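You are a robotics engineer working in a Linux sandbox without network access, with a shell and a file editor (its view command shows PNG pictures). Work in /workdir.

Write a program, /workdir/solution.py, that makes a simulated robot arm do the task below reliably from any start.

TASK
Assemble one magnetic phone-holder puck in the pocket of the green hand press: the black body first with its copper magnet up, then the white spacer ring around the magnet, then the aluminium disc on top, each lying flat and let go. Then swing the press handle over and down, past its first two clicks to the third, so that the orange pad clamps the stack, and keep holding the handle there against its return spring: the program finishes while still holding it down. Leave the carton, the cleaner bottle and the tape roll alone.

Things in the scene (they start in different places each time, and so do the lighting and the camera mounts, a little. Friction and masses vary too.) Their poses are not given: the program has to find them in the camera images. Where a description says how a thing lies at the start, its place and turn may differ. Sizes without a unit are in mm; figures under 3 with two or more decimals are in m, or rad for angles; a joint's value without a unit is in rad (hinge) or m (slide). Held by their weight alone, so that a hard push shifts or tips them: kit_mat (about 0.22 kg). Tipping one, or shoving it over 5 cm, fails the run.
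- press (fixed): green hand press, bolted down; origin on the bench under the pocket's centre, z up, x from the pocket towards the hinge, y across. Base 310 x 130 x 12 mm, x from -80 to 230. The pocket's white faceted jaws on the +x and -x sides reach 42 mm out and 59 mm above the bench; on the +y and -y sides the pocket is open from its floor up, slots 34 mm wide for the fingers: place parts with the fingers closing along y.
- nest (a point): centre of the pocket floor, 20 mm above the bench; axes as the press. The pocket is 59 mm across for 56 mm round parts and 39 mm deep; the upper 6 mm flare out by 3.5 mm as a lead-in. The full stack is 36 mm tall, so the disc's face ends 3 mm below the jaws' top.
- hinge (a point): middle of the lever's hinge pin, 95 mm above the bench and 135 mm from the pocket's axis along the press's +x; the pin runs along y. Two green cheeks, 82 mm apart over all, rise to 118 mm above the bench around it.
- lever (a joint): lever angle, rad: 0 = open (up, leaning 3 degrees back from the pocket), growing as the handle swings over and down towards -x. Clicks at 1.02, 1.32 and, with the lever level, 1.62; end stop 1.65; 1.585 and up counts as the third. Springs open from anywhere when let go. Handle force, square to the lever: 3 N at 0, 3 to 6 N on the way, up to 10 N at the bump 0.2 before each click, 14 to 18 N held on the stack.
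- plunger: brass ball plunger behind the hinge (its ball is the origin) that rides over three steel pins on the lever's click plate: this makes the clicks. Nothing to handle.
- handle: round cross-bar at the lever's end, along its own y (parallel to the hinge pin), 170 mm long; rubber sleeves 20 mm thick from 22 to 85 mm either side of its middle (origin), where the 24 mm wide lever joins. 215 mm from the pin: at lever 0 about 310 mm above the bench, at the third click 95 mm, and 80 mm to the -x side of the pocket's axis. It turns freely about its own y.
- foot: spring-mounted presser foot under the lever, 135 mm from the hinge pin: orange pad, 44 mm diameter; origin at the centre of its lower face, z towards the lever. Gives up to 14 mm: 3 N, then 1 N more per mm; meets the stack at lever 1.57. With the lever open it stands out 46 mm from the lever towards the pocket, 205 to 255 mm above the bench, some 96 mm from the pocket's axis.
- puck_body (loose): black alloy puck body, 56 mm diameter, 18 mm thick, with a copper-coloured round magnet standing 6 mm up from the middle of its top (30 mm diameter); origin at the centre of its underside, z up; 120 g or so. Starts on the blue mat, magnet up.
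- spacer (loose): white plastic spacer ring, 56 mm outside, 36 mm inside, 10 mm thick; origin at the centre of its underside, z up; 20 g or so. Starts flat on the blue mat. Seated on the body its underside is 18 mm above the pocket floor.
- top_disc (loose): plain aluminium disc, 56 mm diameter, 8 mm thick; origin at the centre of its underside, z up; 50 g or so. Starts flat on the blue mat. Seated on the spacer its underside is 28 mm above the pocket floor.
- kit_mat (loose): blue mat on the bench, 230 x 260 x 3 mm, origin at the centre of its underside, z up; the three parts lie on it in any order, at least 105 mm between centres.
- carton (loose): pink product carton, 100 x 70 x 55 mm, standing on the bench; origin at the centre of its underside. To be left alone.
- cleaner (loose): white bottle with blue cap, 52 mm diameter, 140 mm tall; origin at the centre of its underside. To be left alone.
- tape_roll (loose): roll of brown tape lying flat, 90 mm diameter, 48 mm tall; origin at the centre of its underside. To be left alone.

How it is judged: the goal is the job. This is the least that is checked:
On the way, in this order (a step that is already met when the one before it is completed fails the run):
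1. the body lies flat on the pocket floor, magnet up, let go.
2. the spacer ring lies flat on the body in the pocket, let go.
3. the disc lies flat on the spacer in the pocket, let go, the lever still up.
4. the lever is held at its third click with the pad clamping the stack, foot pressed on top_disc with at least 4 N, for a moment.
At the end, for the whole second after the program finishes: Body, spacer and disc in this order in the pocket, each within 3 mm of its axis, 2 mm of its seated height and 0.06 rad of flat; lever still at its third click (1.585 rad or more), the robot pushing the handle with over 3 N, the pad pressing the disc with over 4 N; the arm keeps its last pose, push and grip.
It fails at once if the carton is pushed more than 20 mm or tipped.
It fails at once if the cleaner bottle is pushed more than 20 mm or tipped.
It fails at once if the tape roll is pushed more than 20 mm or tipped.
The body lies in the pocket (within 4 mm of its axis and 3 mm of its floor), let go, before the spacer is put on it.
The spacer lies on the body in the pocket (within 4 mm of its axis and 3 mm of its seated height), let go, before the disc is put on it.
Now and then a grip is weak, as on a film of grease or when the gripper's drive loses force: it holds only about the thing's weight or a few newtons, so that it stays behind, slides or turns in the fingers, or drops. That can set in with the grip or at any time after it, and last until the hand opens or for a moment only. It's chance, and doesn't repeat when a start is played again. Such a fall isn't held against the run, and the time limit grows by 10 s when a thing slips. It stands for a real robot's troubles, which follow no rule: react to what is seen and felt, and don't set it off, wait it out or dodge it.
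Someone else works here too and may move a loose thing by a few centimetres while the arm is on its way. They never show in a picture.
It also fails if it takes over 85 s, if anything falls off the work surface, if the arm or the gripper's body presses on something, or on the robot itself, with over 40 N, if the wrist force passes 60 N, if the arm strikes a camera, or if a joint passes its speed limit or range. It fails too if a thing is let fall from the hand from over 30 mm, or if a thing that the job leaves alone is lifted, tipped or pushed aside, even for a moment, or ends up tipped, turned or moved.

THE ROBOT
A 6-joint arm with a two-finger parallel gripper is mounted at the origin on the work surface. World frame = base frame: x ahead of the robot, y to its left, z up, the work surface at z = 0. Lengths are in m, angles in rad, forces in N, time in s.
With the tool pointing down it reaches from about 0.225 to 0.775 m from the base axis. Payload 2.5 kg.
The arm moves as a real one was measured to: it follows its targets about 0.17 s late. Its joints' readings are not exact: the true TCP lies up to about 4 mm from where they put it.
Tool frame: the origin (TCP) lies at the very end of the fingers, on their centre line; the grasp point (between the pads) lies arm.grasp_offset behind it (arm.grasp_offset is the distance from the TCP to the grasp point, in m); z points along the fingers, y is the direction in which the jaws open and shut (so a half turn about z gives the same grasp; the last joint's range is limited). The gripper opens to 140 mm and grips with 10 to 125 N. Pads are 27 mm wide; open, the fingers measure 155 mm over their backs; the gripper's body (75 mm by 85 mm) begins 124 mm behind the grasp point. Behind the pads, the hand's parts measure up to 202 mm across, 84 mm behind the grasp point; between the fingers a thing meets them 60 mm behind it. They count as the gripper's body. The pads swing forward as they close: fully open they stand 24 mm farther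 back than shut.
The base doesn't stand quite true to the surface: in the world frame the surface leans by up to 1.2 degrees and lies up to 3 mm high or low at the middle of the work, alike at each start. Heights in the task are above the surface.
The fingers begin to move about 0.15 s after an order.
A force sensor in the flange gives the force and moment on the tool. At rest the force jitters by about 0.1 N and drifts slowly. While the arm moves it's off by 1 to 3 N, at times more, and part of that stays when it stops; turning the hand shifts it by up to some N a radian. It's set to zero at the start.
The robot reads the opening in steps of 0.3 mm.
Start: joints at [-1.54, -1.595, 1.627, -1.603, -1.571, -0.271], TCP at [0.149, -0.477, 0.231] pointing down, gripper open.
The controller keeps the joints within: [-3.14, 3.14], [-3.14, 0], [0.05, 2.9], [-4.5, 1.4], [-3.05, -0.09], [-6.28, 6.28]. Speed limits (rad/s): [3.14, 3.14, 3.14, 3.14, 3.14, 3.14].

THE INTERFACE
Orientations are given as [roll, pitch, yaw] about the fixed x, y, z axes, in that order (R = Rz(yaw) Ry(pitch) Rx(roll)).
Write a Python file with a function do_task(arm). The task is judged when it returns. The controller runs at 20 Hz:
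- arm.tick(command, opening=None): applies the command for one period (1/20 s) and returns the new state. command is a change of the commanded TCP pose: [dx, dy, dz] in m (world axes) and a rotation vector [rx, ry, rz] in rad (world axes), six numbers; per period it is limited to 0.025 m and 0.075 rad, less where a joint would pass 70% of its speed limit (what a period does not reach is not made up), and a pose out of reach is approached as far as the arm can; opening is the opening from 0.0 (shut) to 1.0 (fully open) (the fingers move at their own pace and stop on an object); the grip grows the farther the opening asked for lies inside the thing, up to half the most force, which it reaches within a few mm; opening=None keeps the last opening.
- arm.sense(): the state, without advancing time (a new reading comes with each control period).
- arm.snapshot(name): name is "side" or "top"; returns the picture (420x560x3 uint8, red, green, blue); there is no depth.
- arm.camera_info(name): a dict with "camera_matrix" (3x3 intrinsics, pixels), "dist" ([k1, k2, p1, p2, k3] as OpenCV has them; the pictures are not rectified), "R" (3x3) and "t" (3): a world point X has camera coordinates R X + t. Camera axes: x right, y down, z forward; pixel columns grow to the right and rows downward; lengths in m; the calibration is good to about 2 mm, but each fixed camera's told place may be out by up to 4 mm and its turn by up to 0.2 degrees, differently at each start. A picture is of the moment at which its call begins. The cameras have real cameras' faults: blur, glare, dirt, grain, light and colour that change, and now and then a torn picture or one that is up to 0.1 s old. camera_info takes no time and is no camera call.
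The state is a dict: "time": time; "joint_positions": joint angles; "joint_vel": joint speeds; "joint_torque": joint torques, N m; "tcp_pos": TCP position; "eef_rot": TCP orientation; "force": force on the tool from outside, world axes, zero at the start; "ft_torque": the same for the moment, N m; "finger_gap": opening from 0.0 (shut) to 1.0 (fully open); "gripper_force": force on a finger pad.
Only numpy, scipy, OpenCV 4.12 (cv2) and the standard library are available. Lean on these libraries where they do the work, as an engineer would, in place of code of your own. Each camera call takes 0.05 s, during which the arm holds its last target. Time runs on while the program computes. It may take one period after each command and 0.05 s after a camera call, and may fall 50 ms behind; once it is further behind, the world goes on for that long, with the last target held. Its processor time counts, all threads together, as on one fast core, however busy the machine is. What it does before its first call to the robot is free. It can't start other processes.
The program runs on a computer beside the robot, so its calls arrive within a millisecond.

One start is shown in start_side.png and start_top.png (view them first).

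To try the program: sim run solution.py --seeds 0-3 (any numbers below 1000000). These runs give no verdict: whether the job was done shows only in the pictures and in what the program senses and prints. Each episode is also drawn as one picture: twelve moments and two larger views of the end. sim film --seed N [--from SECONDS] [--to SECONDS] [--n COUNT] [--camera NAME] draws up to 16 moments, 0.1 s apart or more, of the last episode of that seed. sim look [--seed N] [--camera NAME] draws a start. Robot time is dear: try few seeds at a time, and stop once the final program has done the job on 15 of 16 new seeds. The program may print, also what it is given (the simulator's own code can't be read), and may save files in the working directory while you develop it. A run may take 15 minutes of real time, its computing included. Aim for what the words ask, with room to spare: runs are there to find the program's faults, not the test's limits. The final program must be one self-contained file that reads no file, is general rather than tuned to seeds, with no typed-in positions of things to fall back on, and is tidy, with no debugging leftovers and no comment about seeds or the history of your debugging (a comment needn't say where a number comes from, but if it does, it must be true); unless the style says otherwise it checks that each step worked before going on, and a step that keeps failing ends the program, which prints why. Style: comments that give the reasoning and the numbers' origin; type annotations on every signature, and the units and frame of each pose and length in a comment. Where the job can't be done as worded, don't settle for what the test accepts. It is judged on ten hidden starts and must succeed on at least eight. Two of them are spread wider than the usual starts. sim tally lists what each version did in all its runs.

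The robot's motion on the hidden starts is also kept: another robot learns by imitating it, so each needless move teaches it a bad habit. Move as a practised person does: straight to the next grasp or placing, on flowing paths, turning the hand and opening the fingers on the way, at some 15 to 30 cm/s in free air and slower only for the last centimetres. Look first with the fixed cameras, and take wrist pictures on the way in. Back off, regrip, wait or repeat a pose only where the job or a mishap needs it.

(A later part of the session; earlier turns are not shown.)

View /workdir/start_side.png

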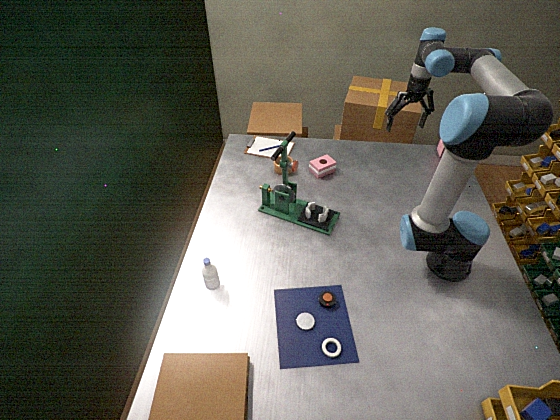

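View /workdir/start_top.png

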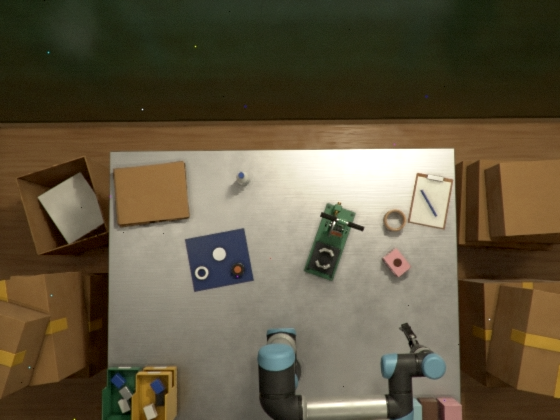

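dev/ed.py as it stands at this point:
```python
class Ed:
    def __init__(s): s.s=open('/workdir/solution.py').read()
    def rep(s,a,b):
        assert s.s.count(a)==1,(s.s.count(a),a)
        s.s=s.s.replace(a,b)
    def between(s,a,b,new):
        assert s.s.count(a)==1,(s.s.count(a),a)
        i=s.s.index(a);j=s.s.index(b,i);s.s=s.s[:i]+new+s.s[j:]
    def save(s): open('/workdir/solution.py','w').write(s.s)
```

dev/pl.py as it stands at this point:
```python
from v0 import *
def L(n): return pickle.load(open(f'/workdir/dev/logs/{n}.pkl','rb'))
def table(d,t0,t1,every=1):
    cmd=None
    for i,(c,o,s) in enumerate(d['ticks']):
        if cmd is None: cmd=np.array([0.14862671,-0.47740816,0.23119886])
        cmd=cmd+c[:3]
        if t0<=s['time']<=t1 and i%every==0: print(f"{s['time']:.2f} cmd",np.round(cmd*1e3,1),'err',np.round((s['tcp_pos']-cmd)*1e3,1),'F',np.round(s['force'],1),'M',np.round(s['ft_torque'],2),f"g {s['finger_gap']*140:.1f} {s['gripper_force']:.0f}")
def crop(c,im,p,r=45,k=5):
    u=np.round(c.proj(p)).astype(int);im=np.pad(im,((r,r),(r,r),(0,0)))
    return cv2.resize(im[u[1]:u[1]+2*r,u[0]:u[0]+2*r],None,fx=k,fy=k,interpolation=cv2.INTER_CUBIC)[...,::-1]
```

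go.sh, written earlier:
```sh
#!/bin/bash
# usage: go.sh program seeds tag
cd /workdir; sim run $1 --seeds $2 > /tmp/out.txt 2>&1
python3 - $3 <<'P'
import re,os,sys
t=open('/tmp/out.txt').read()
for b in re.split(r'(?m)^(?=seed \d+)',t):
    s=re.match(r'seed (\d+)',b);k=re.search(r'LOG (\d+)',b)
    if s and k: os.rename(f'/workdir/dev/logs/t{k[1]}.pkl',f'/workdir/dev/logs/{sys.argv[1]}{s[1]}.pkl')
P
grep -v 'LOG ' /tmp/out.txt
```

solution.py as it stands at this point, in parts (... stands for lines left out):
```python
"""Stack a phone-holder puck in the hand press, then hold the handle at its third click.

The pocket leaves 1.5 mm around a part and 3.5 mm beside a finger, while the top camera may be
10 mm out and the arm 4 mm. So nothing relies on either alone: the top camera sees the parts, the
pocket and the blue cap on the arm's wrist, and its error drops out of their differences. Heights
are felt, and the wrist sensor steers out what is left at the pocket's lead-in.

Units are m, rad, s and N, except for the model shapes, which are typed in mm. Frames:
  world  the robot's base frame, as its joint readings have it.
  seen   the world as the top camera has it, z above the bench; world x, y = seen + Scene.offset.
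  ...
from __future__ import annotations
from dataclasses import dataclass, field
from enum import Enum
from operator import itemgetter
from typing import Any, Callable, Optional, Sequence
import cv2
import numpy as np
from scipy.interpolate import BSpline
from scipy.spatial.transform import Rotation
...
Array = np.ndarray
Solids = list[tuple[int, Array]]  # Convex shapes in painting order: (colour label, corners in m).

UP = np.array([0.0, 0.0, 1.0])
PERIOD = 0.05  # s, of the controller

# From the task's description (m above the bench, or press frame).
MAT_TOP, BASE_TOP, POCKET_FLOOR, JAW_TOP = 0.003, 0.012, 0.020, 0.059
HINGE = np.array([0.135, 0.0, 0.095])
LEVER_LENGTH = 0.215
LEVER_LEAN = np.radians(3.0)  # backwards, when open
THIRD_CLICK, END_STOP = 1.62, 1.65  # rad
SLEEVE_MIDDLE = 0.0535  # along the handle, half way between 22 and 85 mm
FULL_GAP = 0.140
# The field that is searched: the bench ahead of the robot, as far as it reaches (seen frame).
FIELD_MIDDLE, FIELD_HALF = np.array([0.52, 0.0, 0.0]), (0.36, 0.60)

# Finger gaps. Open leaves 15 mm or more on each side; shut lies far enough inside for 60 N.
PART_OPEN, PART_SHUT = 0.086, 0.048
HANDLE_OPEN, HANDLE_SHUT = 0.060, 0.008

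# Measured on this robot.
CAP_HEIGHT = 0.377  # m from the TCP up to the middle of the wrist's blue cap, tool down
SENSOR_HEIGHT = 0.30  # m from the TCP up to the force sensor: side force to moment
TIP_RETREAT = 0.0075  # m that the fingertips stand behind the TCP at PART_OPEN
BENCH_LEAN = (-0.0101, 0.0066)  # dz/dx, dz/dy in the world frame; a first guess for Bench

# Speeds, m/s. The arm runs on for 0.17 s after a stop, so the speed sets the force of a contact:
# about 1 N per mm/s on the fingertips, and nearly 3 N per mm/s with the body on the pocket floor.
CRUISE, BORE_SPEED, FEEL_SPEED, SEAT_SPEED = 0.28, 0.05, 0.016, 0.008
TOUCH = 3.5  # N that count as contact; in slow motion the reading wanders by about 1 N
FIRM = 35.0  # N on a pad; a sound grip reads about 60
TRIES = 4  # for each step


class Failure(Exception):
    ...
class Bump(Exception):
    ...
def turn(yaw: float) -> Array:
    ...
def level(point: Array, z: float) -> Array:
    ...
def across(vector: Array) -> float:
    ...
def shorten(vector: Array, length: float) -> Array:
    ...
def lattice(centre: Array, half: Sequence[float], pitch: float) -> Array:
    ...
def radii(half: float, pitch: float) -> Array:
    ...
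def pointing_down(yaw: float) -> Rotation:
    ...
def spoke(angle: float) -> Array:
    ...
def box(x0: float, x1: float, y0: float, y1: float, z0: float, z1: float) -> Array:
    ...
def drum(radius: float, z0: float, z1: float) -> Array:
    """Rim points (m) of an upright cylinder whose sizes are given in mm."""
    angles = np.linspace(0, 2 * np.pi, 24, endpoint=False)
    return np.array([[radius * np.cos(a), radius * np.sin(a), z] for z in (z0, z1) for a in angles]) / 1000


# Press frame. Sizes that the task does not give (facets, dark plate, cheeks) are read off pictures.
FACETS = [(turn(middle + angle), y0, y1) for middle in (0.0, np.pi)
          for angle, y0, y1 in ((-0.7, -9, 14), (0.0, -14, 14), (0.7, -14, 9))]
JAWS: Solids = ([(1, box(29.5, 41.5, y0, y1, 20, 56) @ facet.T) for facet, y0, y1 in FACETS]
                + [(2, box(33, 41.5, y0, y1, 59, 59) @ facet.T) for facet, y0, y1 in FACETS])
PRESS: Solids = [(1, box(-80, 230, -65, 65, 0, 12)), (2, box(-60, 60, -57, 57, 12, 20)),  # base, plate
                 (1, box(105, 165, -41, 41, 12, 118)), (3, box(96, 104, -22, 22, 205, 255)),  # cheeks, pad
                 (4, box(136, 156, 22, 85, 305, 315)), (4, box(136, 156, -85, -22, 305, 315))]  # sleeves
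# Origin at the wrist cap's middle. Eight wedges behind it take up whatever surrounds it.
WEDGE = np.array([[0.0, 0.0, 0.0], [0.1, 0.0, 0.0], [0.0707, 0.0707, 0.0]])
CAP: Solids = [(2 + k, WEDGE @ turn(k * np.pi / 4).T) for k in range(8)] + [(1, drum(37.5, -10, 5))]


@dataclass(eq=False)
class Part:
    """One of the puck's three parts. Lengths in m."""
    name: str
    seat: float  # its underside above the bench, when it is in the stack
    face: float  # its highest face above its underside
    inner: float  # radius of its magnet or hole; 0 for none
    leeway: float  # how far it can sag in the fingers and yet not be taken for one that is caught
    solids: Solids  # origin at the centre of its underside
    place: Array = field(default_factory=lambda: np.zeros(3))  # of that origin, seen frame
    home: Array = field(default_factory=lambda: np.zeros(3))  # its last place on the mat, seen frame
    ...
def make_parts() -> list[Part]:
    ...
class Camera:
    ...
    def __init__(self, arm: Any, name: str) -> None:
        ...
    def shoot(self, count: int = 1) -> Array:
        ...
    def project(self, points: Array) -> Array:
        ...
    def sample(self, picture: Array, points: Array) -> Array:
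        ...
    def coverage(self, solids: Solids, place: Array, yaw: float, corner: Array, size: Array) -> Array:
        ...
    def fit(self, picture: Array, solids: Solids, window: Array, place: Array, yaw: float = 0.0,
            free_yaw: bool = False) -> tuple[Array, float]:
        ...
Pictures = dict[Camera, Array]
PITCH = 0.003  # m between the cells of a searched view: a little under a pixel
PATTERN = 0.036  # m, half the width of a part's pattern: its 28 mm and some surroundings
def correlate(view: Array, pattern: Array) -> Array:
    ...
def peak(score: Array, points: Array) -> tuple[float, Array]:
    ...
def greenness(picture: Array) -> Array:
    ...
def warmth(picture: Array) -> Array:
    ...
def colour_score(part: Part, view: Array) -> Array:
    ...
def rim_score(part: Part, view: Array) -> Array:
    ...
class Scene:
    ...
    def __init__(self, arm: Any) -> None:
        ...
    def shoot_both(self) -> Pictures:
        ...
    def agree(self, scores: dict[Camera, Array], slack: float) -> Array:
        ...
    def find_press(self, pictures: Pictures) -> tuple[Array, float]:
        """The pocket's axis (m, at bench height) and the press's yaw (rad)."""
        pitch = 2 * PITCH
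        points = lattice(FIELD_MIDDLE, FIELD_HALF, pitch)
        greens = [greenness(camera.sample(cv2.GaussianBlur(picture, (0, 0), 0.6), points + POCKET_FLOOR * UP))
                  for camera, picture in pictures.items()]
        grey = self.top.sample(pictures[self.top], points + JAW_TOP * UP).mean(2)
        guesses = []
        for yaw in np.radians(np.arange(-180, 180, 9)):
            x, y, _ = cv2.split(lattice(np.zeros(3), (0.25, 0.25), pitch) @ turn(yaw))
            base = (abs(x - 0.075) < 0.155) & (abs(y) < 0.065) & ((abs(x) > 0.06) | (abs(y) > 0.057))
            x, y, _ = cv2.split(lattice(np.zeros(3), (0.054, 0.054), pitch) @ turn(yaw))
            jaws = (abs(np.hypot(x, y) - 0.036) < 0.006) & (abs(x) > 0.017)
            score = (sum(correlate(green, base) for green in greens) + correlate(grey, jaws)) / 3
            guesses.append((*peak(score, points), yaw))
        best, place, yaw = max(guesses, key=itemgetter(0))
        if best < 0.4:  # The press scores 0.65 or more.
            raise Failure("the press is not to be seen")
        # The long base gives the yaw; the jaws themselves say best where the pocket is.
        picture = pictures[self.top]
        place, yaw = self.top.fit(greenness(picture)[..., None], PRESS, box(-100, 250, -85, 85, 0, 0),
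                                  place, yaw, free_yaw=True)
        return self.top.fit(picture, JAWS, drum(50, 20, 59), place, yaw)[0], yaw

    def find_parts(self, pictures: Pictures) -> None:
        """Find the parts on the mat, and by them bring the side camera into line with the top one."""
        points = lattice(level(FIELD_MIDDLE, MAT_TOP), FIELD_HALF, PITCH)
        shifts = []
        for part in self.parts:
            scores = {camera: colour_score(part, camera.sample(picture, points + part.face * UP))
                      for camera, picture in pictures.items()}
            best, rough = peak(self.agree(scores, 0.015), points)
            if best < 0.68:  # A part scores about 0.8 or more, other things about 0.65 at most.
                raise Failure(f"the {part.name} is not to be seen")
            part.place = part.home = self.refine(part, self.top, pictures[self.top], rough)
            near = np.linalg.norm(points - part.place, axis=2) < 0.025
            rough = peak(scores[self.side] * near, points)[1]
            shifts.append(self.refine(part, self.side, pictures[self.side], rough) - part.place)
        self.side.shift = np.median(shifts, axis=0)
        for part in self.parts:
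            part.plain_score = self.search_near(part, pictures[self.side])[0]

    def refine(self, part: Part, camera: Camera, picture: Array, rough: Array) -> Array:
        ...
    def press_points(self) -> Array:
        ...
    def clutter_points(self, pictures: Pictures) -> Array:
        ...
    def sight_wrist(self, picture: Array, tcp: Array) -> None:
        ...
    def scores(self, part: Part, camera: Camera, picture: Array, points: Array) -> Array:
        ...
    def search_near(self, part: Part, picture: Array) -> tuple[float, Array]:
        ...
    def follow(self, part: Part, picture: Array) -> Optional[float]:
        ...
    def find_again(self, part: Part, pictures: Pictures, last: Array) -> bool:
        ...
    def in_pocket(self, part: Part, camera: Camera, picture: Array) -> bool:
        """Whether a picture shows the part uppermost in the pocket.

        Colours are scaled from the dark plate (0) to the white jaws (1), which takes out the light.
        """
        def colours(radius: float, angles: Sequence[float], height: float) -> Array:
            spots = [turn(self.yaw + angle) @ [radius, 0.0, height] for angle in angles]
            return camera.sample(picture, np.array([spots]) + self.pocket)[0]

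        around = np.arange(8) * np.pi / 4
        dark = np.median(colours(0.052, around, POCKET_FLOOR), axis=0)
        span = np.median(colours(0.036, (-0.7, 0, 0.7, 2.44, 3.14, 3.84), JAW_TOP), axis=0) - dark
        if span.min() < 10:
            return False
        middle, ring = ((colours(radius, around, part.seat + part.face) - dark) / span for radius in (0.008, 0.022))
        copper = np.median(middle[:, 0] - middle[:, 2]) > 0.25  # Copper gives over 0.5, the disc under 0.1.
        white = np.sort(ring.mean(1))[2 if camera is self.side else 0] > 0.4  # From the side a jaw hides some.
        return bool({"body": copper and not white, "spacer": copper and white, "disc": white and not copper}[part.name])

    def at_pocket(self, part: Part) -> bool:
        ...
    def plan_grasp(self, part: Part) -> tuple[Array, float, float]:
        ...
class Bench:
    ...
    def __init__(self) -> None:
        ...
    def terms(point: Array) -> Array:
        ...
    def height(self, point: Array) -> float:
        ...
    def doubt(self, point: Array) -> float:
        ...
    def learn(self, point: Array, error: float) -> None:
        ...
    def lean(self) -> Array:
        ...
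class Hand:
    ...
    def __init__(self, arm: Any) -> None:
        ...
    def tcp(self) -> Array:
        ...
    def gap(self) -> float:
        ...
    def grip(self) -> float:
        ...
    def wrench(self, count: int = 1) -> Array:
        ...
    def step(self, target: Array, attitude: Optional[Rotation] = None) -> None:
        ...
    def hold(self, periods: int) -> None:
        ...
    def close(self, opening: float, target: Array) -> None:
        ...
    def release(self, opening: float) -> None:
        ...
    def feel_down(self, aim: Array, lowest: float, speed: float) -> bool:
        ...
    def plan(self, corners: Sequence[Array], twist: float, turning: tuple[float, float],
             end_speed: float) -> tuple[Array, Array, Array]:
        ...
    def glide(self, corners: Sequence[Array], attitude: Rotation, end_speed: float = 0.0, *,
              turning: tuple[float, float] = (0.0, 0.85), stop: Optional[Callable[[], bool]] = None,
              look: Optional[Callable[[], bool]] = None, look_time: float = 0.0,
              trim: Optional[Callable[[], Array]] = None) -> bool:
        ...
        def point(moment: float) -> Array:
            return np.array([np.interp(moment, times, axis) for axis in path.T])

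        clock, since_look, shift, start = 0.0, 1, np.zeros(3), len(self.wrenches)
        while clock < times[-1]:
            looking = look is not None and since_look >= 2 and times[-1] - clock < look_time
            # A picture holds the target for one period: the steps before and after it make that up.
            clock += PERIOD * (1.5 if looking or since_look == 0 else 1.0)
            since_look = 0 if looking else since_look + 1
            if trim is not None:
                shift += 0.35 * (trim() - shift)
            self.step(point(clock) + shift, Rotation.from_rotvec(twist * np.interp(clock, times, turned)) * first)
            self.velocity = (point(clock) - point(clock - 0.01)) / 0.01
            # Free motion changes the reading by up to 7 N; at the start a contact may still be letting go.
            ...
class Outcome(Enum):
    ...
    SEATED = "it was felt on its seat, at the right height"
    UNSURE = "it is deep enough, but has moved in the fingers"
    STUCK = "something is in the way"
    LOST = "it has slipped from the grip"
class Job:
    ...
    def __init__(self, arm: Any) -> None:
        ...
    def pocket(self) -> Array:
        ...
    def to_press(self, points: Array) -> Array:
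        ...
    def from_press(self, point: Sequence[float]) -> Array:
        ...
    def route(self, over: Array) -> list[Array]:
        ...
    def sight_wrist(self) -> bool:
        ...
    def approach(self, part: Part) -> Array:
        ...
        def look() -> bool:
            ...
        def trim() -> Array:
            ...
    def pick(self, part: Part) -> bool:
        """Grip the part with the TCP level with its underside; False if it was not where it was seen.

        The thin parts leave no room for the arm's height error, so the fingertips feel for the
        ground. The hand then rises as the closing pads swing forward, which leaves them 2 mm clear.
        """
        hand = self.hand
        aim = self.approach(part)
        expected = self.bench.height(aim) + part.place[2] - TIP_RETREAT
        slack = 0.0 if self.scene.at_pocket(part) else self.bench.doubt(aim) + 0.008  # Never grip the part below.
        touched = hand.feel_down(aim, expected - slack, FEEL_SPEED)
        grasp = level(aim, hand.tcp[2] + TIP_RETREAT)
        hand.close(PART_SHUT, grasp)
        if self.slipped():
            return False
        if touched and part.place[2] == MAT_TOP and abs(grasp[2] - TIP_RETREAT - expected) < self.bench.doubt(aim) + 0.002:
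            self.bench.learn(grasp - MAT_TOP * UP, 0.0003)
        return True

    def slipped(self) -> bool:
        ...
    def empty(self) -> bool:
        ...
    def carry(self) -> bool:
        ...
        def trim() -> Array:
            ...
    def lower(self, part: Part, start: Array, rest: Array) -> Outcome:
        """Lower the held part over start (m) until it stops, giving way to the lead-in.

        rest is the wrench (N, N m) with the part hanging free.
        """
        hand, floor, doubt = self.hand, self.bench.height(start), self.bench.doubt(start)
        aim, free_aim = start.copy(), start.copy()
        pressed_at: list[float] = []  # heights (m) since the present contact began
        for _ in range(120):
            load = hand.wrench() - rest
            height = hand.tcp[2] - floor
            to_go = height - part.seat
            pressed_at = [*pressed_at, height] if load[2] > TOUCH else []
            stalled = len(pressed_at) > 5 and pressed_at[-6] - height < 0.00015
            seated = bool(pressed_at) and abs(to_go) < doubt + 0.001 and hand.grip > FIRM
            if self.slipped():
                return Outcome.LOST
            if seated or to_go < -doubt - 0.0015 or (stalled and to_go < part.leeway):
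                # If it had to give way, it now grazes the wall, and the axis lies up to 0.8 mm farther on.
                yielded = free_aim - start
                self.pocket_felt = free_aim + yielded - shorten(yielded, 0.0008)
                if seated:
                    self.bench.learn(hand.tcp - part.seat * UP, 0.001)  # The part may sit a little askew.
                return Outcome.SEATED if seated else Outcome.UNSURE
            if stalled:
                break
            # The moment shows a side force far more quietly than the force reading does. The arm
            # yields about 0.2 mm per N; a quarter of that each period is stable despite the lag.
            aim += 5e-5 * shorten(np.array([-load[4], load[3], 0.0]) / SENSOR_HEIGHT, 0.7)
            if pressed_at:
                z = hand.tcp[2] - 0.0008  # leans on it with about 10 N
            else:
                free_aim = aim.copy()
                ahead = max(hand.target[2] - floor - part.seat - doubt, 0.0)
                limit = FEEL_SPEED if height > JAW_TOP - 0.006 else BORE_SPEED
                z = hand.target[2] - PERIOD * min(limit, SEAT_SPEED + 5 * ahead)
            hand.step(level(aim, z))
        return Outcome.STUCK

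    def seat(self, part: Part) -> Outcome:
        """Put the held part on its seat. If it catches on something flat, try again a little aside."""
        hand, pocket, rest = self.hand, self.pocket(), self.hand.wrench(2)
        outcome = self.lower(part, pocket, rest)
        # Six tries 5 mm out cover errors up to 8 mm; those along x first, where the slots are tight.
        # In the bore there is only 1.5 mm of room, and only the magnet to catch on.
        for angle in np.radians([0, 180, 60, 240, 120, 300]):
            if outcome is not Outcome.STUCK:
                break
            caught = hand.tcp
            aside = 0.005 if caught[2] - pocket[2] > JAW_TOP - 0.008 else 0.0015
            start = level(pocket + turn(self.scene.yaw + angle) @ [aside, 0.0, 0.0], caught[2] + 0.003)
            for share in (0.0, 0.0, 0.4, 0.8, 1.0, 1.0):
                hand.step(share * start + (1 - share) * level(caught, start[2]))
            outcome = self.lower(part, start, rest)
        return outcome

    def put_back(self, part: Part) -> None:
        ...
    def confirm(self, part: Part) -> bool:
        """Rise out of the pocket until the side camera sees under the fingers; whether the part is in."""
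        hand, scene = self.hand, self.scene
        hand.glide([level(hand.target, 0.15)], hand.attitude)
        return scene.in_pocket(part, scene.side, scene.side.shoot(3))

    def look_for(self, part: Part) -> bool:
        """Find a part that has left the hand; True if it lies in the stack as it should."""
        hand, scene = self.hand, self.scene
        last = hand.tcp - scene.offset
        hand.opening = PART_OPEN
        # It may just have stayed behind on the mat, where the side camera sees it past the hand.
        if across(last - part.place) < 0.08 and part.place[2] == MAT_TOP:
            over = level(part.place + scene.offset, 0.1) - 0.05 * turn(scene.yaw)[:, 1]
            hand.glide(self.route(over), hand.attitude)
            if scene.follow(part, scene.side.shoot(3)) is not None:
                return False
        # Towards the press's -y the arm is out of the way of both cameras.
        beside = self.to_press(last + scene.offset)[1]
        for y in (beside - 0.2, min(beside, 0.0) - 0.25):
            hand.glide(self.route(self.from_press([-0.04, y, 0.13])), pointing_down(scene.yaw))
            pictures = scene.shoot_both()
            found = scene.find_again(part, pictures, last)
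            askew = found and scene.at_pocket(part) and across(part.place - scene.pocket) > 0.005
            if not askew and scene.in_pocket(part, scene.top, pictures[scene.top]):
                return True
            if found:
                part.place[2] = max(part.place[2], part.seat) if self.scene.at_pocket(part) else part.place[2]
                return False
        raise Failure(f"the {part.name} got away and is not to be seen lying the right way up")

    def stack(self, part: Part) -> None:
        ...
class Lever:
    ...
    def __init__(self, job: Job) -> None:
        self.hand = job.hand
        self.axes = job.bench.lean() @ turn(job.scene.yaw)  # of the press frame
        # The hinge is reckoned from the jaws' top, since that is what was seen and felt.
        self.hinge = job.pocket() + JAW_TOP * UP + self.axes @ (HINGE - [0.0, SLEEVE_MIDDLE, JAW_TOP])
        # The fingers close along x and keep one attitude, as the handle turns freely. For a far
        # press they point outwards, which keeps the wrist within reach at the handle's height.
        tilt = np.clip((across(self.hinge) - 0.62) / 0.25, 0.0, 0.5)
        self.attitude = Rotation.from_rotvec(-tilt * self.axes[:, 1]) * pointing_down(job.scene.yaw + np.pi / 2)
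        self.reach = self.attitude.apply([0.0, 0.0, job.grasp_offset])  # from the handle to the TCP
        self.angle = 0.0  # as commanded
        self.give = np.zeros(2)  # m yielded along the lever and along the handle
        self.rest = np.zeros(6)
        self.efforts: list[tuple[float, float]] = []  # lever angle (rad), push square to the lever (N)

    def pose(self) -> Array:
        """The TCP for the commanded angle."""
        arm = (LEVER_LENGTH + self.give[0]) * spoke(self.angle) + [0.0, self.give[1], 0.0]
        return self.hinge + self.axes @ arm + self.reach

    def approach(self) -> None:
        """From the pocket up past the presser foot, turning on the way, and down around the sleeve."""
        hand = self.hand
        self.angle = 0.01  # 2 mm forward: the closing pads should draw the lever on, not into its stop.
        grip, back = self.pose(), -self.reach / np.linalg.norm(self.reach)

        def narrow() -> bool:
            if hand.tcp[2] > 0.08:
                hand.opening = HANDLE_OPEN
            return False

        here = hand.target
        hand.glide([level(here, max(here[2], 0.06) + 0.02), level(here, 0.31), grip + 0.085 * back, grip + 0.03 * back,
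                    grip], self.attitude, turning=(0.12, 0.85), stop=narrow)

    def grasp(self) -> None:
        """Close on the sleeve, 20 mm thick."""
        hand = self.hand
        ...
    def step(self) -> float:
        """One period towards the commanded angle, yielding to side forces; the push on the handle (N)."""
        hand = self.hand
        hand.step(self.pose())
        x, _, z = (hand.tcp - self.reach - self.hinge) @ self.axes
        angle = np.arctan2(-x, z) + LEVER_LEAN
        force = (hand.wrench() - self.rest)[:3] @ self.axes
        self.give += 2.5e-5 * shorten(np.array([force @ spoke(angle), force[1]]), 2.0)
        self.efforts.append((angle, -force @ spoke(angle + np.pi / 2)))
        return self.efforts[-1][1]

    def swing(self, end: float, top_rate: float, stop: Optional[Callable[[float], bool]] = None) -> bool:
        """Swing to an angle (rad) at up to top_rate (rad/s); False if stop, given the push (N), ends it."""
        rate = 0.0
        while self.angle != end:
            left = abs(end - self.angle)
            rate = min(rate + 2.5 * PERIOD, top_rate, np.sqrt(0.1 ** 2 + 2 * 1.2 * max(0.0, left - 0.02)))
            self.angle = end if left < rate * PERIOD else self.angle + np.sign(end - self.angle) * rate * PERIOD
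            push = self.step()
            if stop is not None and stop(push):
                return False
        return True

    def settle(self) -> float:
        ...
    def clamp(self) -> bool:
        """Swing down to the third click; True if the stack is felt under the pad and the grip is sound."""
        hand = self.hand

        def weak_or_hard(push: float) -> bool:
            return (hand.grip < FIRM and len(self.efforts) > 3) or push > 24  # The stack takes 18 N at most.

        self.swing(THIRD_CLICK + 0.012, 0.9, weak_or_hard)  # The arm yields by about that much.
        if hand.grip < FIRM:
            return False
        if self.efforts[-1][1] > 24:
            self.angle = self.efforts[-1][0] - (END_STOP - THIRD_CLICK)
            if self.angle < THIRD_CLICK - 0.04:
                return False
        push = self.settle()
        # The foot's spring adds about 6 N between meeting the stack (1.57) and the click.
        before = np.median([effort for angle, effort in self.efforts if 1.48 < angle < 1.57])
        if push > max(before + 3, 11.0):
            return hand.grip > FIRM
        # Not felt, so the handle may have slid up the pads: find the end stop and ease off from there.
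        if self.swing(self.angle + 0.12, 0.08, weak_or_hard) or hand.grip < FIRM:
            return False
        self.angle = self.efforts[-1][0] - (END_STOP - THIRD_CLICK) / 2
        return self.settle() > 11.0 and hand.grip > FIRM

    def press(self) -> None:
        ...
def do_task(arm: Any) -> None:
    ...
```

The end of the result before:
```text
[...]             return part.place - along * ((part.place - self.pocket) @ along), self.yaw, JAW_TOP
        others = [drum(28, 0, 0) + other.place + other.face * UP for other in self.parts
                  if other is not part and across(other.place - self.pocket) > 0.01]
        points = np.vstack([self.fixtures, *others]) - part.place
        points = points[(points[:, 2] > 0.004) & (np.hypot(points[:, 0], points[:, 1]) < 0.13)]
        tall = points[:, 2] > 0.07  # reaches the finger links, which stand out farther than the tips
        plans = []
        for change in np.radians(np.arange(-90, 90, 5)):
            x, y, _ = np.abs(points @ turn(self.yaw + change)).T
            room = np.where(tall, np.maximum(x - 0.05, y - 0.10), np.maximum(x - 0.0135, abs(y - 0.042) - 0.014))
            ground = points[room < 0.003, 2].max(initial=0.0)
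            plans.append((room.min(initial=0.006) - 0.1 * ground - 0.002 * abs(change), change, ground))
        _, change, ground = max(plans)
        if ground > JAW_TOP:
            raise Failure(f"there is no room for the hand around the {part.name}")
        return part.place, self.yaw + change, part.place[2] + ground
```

```bash
cd /workdir; python3 - <<'E'
import sys;sys.path.insert(0,'dev')
from ed import Ed
e=Ed()
e.rep("10 mm out and the arm 4 mm","12 mm out and the arm 4 mm")
e.rep("about 1 N per mm/s on the fingertips","about 1.5 N per mm/s on the fingertips")
e.rep("# Copper gives over 0.5, the disc under 0.1.","# Copper gives 0.5 or so and up, the disc 0.1.")
e.rep("# The press scores 0.65 or more.","# The press scores about 0.65 or more.")
e.rep("""        if touched and part.place[2] == MAT_TOP and abs(grasp[2] - TIP_RETREAT - expected) < self.bench.doubt(aim) + 0.002:
""","""        plausible = abs(grasp[2] - TIP_RETREAT - expected) < self.bench.doubt(aim) + 0.002
        if touched and plausible and part.place[2] == MAT_TOP:
""")
e.rep("""    place: Array = field(default_factory=lambda: np.zeros(3))  # of that origin, seen frame
    home: Array = field(default_factory=lambda: np.zeros(3))  # its""","""    place: Array = field(init=False)  # of that origin, seen frame
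    home: Array = field(init=False)  # its""")
e.rep("""        for part in self.parts:
            part.plain_score""","""        for part in self.parts:
            part.plain_score""")
e.rep("LEVER_LENGTH = 0.215\nLEVER_LEAN = np.radians(3.0)  # backwards, when open","LEVER_LENGTH = 0.215  # from the hinge pin to the handle\nLEVER_LEAN = np.radians(3.0)  # rad backwards, when open")
e.rep("FULL_GAP = 0.140\n","FULL_GAP = 0.140  # between the pads\n")
e.rep("# Finger gaps. Open","# Finger gaps, m. Open")
e.save()
from pl import *
m=0
for n in 'b3 b14 b16 i13 i12'.split():
    T=[s for c,o,s in L(n)['ticks']];th=[s['time'] for c,o,s in L(n)['ticks'] if o<.1][0]
    j=[np.linalg.norm(T[i]['force']-T[i-3]['force']) for i in range(3,len(T)) if min(T[i]['tcp_pos'][2],T[i-3]['tcp_pos'][2])>.07 and T[i]['time']<th]
    print(n,'largest free-air change in 3 periods',round(max(j),1))
E
sed -n '/^class Job/,/    def lower/p' solution.py
echo "{'loose':[(1.5,45,19.6)],'drop':{'body':[('z',.004)]},'moved':{'disc':(.03,-.02)}}" > dev/faults.txt; dev/go.sh dev/inj.py 15 i
```

```text
b3 largest free-air change in 3 periods 5.3
b14 largest free-air change in 3 periods 4.5
b16 largest free-air change in 3 periods 4.9
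i13 largest free-air change in 3 periods 5.6
i12 largest free-air change in 3 periods 5.2
class Job:
    """The assembly. Poses are in the world frame (m, rad) unless said otherwise."""

    def __init__(self, arm: Any) -> None:
        self.scene, self.hand, self.bench = Scene(arm), Hand(arm), Bench()
        self.grasp_offset = arm.grasp_offset
        self.pocket_felt: Optional[Array] = None  # the pocket's axis, once a part has gone in

    def pocket(self) -> Array:
        """The press frame's origin, as well as it is known by now."""
        axis = self.scene.pocket + self.scene.offset if self.pocket_felt is None else self.pocket_felt
        return level(axis, self.bench.height(axis))

    def to_press(self, points: Array) -> Array:
        """World points (m) in the press frame."""
        return (points - self.pocket()) @ turn(self.scene.yaw)

    def from_press(self, point: Sequence[float]) -> Array:
        """A point of the press frame (m) in the world."""
        return turn(self.scene.yaw) @ point + self.pocket()

    def route(self, over: Array) -> list[Array]:
        """Corners from where the hand is to a point up in the air, clear of the parts and the press."""
        here = self.hand.target
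        x, y, z = self.to_press(here)
        if np.hypot(x, y) < 0.07 and z < JAW_TOP + 0.01:  # straight up until the tips clear the jaws
            corners = [here + 0.01 * UP, level(here, 0.115)]
        elif z < 0.04:
            corners = [here + 0.07 * UP]
        else:
            corners = []
        line = np.linspace((corners or [here])[-1], over, 40)[3:-3]
        vias = []  # (how far along the line, the corner)
        # Near the 0.225 m inner reach the base joint would have to race.
        inmost = int(np.argmin(np.hypot(line[:, 0], line[:, 1])))
        if across(line[inmost]) < 0.27:
            vias.append((inmost, level(line[inmost] * 0.31 / across(line[inmost]), line[inmost, 2])))
        # The lever and its handle rise from x = 0.096 on, 0.085 either side; the hand is 0.2 across.
        x, y, z = self.to_press(line).T
        closest = int(np.argmax(x * (abs(y) < 0.19)))
        if x[closest] > 0.035 and abs(y[closest]) < 0.19:
            vias.append((closest, self.from_press([0.0, y[closest], z[closest]])))
        return [*corners, *(via for _, via in sorted(vias, key=itemgetter(0))), over]

    def sight_wrist(self) -> bool:
        """Sight the wrist once. It never breaks a glide off."""
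        self.scene.sight_wrist(self.scene.top.shoot(), self.hand.tcp)
        return False

    def approach(self, part: Part) -> Array:
        """Bring the open fingers down around the part, following it if it is moved.

        Ends just above the ground, still sinking, and returns the point (m) to go on down over.
        """
        hand, scene = self.hand, self.scene
        loose = scene.parts[scene.parts.index(part):]  # A neighbour may get moved under a finger, too.
        hand.opening = PART_OPEN

        def look() -> bool:
            # Once the hand is over the part it hides it; and only then is it slow enough sideways
            # that a late picture does not misplace the wrist.
            if across(hand.tcp - scene.offset - part.place) < 0.008:
                return self.sight_wrist()
            picture = scene.side.shoot()
            if not any(scene.follow(other, picture) for other in loose):
                return False
            print("A part seems to have been moved: aiming anew.")
            picture = scene.side.shoot()  # A torn picture can feign a move; a second one undoes that.
            for other in loose:
                scene.follow(other, picture)
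            return True

        def trim() -> Array:
            return scene.offset - offset

        arrived = False
        while not arrived:
            offset = scene.offset
            aim, yaw, ground = scene.plan_grasp(part)
            margin = self.bench.doubt(aim) + (0.001 if ground == MAT_TOP else 0.015)
            low = level(aim + offset, self.bench.height(aim) + ground - TIP_RETREAT + margin)
            over = level(low, max(low[2] + 0.04, 0.095))
            arrived = hand.glide([*self.route(over), low + 0.025 * UP, low], pointing_down(yaw), FEEL_SPEED,
                                 look=look, look_time=3.0, trim=trim)
        self.sight_wrist()
        return aim + scene.offset

    def pick(self, part: Part) -> bool:
        """Grip the part with the TCP level with its underside; False if it was not where it was seen.

        The thin parts leave no room for the arm's height error, so the fingertips feel for the
        ground. The hand then rises as the closing pads swing forward, which leaves them 2 mm clear.
        """
        hand = self.hand
        aim = self.approach(part)
        expected = self.bench.height(aim) + part.place[2] - TIP_RETREAT
        slack = 0.0 if self.scene.at_pocket(part) else self.bench.doubt(aim) + 0.008  # Never grip the part below.
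        touched = hand.feel_down(aim, expected - slack, FEEL_SPEED)
        grasp = level(aim, hand.tcp[2] + TIP_RETREAT)
        hand.close(PART_SHUT, grasp)
        if self.slipped():
            return False
        plausible = abs(grasp[2] - TIP_RETREAT - expected) < self.bench.doubt(aim) + 0.002
        if touched and plausible and part.place[2] == MAT_TOP:
            self.bench.learn(grasp - MAT_TOP * UP, 0.0003)
        return True

    def slipped(self) -> bool:
        """Whether the pads have closed farther than a part held across its middle lets them."""
        return self.hand.gap < PART_SHUT + 0.0015

    def empty(self) -> bool:
        """Whether the part is out of the fingers altogether."""
        return self.slipped() and self.hand.grip < 2

    def carry(self) -> bool:
        """Carry the part low, in one arc, to just above the jaws; False if it slips on the way."""
        hand, first = self.hand, self.pocket_felt is None
        pocket = self.pocket()
        entry = pocket + (JAW_TOP + 0.002 + self.bench.doubt(pocket)) * UP
        if across(entry - hand.target) < 0.04:  # It was taken from the jaws.
            corners = [level(hand.target, entry[2] + 0.02), entry + 0.015 * UP, entry]
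        else:
            corners = [*self.route(entry + 0.04 * UP), entry + 0.012 * UP, entry]

        def trim() -> Array:
            return self.pocket() - pocket

        # After the first part the pocket's place is known by feel, and the camera is not needed.
        return hand.glide(corners, pointing_down(self.scene.yaw), FEEL_SPEED, stop=self.slipped,
                          look=self.sight_wrist if first else None, look_time=0.5, trim=trim)

    def lower(self, part: Part, start: Array, rest: Array) -> Outcome:
seed 15: ran (40.19 s, 0.29 s of it while the program computed)
  peaks (forces smoothed over 0.04 s; joint_speed as a share of its limit): {'wrist_N': 26.79, 'joint_speed': 0.41}
  printed:
    INJECT drop body 5.33 [-0.165  0.213  0.007]
    The body was not felt on its seat: it has slipped from the grip.
    A part seems to have been moved: aiming anew.
    The disc was not felt on its seat: it is deep enough, but has moved in the fingers.
    INJECT loose 32.42
    The stack was not felt under the pad: taking the handle back up.
    Done: the stack is clamped and the handle held at its third click.
seed 15 drawn, picture: /workdir/pics/film_42_15.png
1 run
```

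```bash
cd /workdir; python3 - <<'E'
import sys;sys.path.insert(0,'dev')
from ed import Ed
e=Ed()
e.rep("# Free motion changes the reading by up to 7 N;","# Free motion changes the reading by up to 6 N;")
e.rep('''        """Corners from where the hand is to a point up in the air, clear of the parts and the press."""''','''        """Corners (m) from where the hand is to over (m), up in the air, clear of the parts and the press."""''')
e.rep("        elif z < 0.04:\n","        elif z < 0.04:  # up from between the parts, of which the tallest reaches 27 mm\n")
e.rep("            margin = self.bench.doubt(aim)","            # The slow part begins this far (m) above the ground, more where a part may lie askew.\n            margin = self.bench.doubt(aim)")
e.rep("            over = level(low, max(low[2] + 0.04, 0.095))\n","            over = level(low, max(low[2] + 0.04, 0.095))  # 36 mm above the jaws, which it may cross\n")
e.rep("""        slack = 0.0 if self.scene.at_pocket(part) else self.bench.doubt(aim) + 0.008  # Never grip the part below.
""","""        # In the pocket the tips go no lower than the part itself, or they would grip the one beneath.
        slack = 0.0 if self.scene.at_pocket(part) else self.bench.doubt(aim) + 0.008
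""")
e.rep("        entry = pocket + (JAW_TOP + 0.002 + self.bench.doubt(pocket)) * UP\n","        entry = pocket + (JAW_TOP + 0.002 + self.bench.doubt(pocket)) * UP  # where the slow part begins\n")
e.rep("        pressed_at: list[float] = []  # heights (m) since","        pressed_at: list[float] = []  # heights (m above the bench) since")
e.rep("            stalled = len(pressed_at) > 5","            # Pressed on the lead-in it still creeps down, by some 0.1 mm a period.\n            stalled = len(pressed_at) > 5")
e.rep("            if seated or to_go < -doubt","            # In a weak grip it slides up the pads unfelt, or has sagged and so stops early.\n            if seated or to_go < -doubt")
e.rep("                ahead = max(hand.target[2]","                # Slow through the 6 mm lead-in, quicker in the bore, and easing off towards the seat.\n                ahead = max(hand.target[2]")
e.rep("            for share in (0.0, 0.0, 0.4, 0.8, 1.0, 1.0):\n","            for share in (0.0, 0.0, 0.4, 0.8, 1.0, 1.0):  # up first, since it jams if dragged\n")
e.rep("        hand.glide([level(hand.target, 0.15)], hand.attitude)\n","        hand.glide([level(hand.target, 0.15)], hand.attitude)  # It looks down at about 45 degrees.\n")
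e.rep("        last = hand.tcp - scene.offset\n","        last = hand.tcp - scene.offset  # seen frame\n")
e.rep("        self.angle = 0.0  # as commanded","        self.angle = 0.0  # rad, of the lever, as commanded")
e.rep("        self.rest = np.zeros(6)\n","        self.rest = np.zeros(6)  # the wrench (N, N m) with nothing held\n")
e.rep('"""The TCP for the commanded angle."""','"""The TCP (m, world) for the commanded angle."""')
e.rep("            if hand.tcp[2] > 0.08:\n","            if hand.tcp[2] > 0.08:  # clear of the stack\n")
e.rep("        here = hand.target\n        hand.glide([level(here, max","        # The foot reaches 255 mm up and the handle 320 mm: rise beside the one, arc over the other.\n        here = hand.target\n        hand.glide([level(here, max")
e.rep("        self.give += 2.5e-5","        # The arc is a few mm out, which would cost tens of N: yield 0.025 mm per N and period.\n        self.give += 2.5e-5")
e.rep("            rate = min(rate + 2.5 * PERIOD","            # Speed up by 2.5 rad/s2, slow by 1.2 rad/s2, and go the last 0.02 rad at 0.1 rad/s.\n            rate = min(rate + 2.5 * PERIOD")
e.rep("        self.swing(THIRD_CLICK + 0.012, 0.9, weak_or_hard)  # The arm yields by about that much.","        # 0.9 rad/s is 19 cm/s at the handle. Under the load the arm stays about 0.01 rad short.\n        self.swing(THIRD_CLICK + 0.012, 0.9, weak_or_hard)")
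e.rep("        if self.efforts[-1][1] > 24:\n","        if self.efforts[-1][1] > 24:  # the end stop if it is where that should be, else an obstacle\n")
e.rep("        # The foot's spring adds about 6 N between meeting the stack (1.57) and the click.","        # The foot's spring adds about 6 N between meeting the stack (1.57) and the click, and without\n        # it the handle never takes more than 10 N.")
e.save()
E
awk 'length>120{print "long: "FNR}' solution.py
python3 - <<'E'
import ast
t=ast.parse(open('/workdir/solution.py').read())
bad=[n.name for n in ast.walk(t) if isinstance(n,ast.FunctionDef) and (n.returns is None or any(a.annotation is None and a.arg!='self' for a in n.args.args+n.args.kwonlyargs))]
names={n.id for n in ast.walk(t) if isinstance(n,ast.Name) and isinstance(n.ctx,ast.Load)}|{n.attr for n in ast.walk(t) if isinstance(n,ast.Attribute)}
defs=[n.name for n in ast.walk(t) if isinstance(n,(ast.FunctionDef,ast.ClassDef))]+[x.id for n in t.body if isinstance(n,ast.Assign) for x in ast.walk(n.targets[0]) if isinstance(x,ast.Name)]
print('unannotated',bad,'unused',[d for d in defs if d not in names and not d.startswith('__')])
E
md5sum solution.py; sim run solution.py --seeds 100-105
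```

```text
unannotated [] unused ['do_task']
87f65ade1c29b7d7bc600f377215bd74  solution.py
seed 100: ran (31.42 s, 0.23 s of it while the program computed)
  peaks (forces smoothed over 0.04 s; joint_speed as a share of its limit): {'wrist_N': 27.2, 'joint_speed': 0.44}
  printed:
    Done: the stack is clamped and the handle held at its third click.
seed 101: ran (33.06 s, 0.21 s of it while the program computed)
  peaks (forces smoothed over 0.04 s; joint_speed as a share of its limit): {'wrist_N': 29.49, 'joint_speed': 0.38}
  printed:
    Done: the stack is clamped and the handle held at its third click.
seed 102: ran (31.22 s, 0.23 s of it while the program computed)
  peaks (forces smoothed over 0.04 s; joint_speed as a share of its limit): {'wrist_N': 18.69, 'joint_speed': 0.41}
  printed:
    The disc was not felt on its seat: it is deep enough, but has moved in the fingers.
    Done: the stack is clamped and the handle held at its third click.
seed 103: ran (35.13 s, 0.23 s of it while the program computed)
  peaks (forces smoothed over 0.04 s; joint_speed as a share of its limit): {'wrist_N': 21.21, 'joint_speed': 0.38}
  printed:
    Done: the stack is clamped and the handle held at its third click.
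seed 104: ran (1.72 s, 0.12 s of it while the program computed)
  peaks (forces smoothed over 0.04 s; joint_speed as a share of its limit): {'wrist_N': 0.02, 'joint_speed': 0.0}
  printed:
    Stopped: the body is not to be seen.
seed 105: ran (32.86 s, 0.21 s of it while the program computed)
  peaks (forces smoothed over 0.04 s; joint_speed as a share of its limit): {'wrist_N': 20.58, 'joint_speed': 0.4}
  printed:
    Done: the stack is clamped and the handle held at its third click.
seed 100 drawn, picture: /workdir/pics/film_48_100.png
seed 101 drawn, picture: /workdir/pics/film_48_101.png
seed 102 drawn, picture: /workdir/pics/film_48_102.png
seed 103 drawn, picture: /workdir/pics/film_48_103.png
seed 105 drawn, picture: /workdir/pics/film_48_105.png
6 run
```

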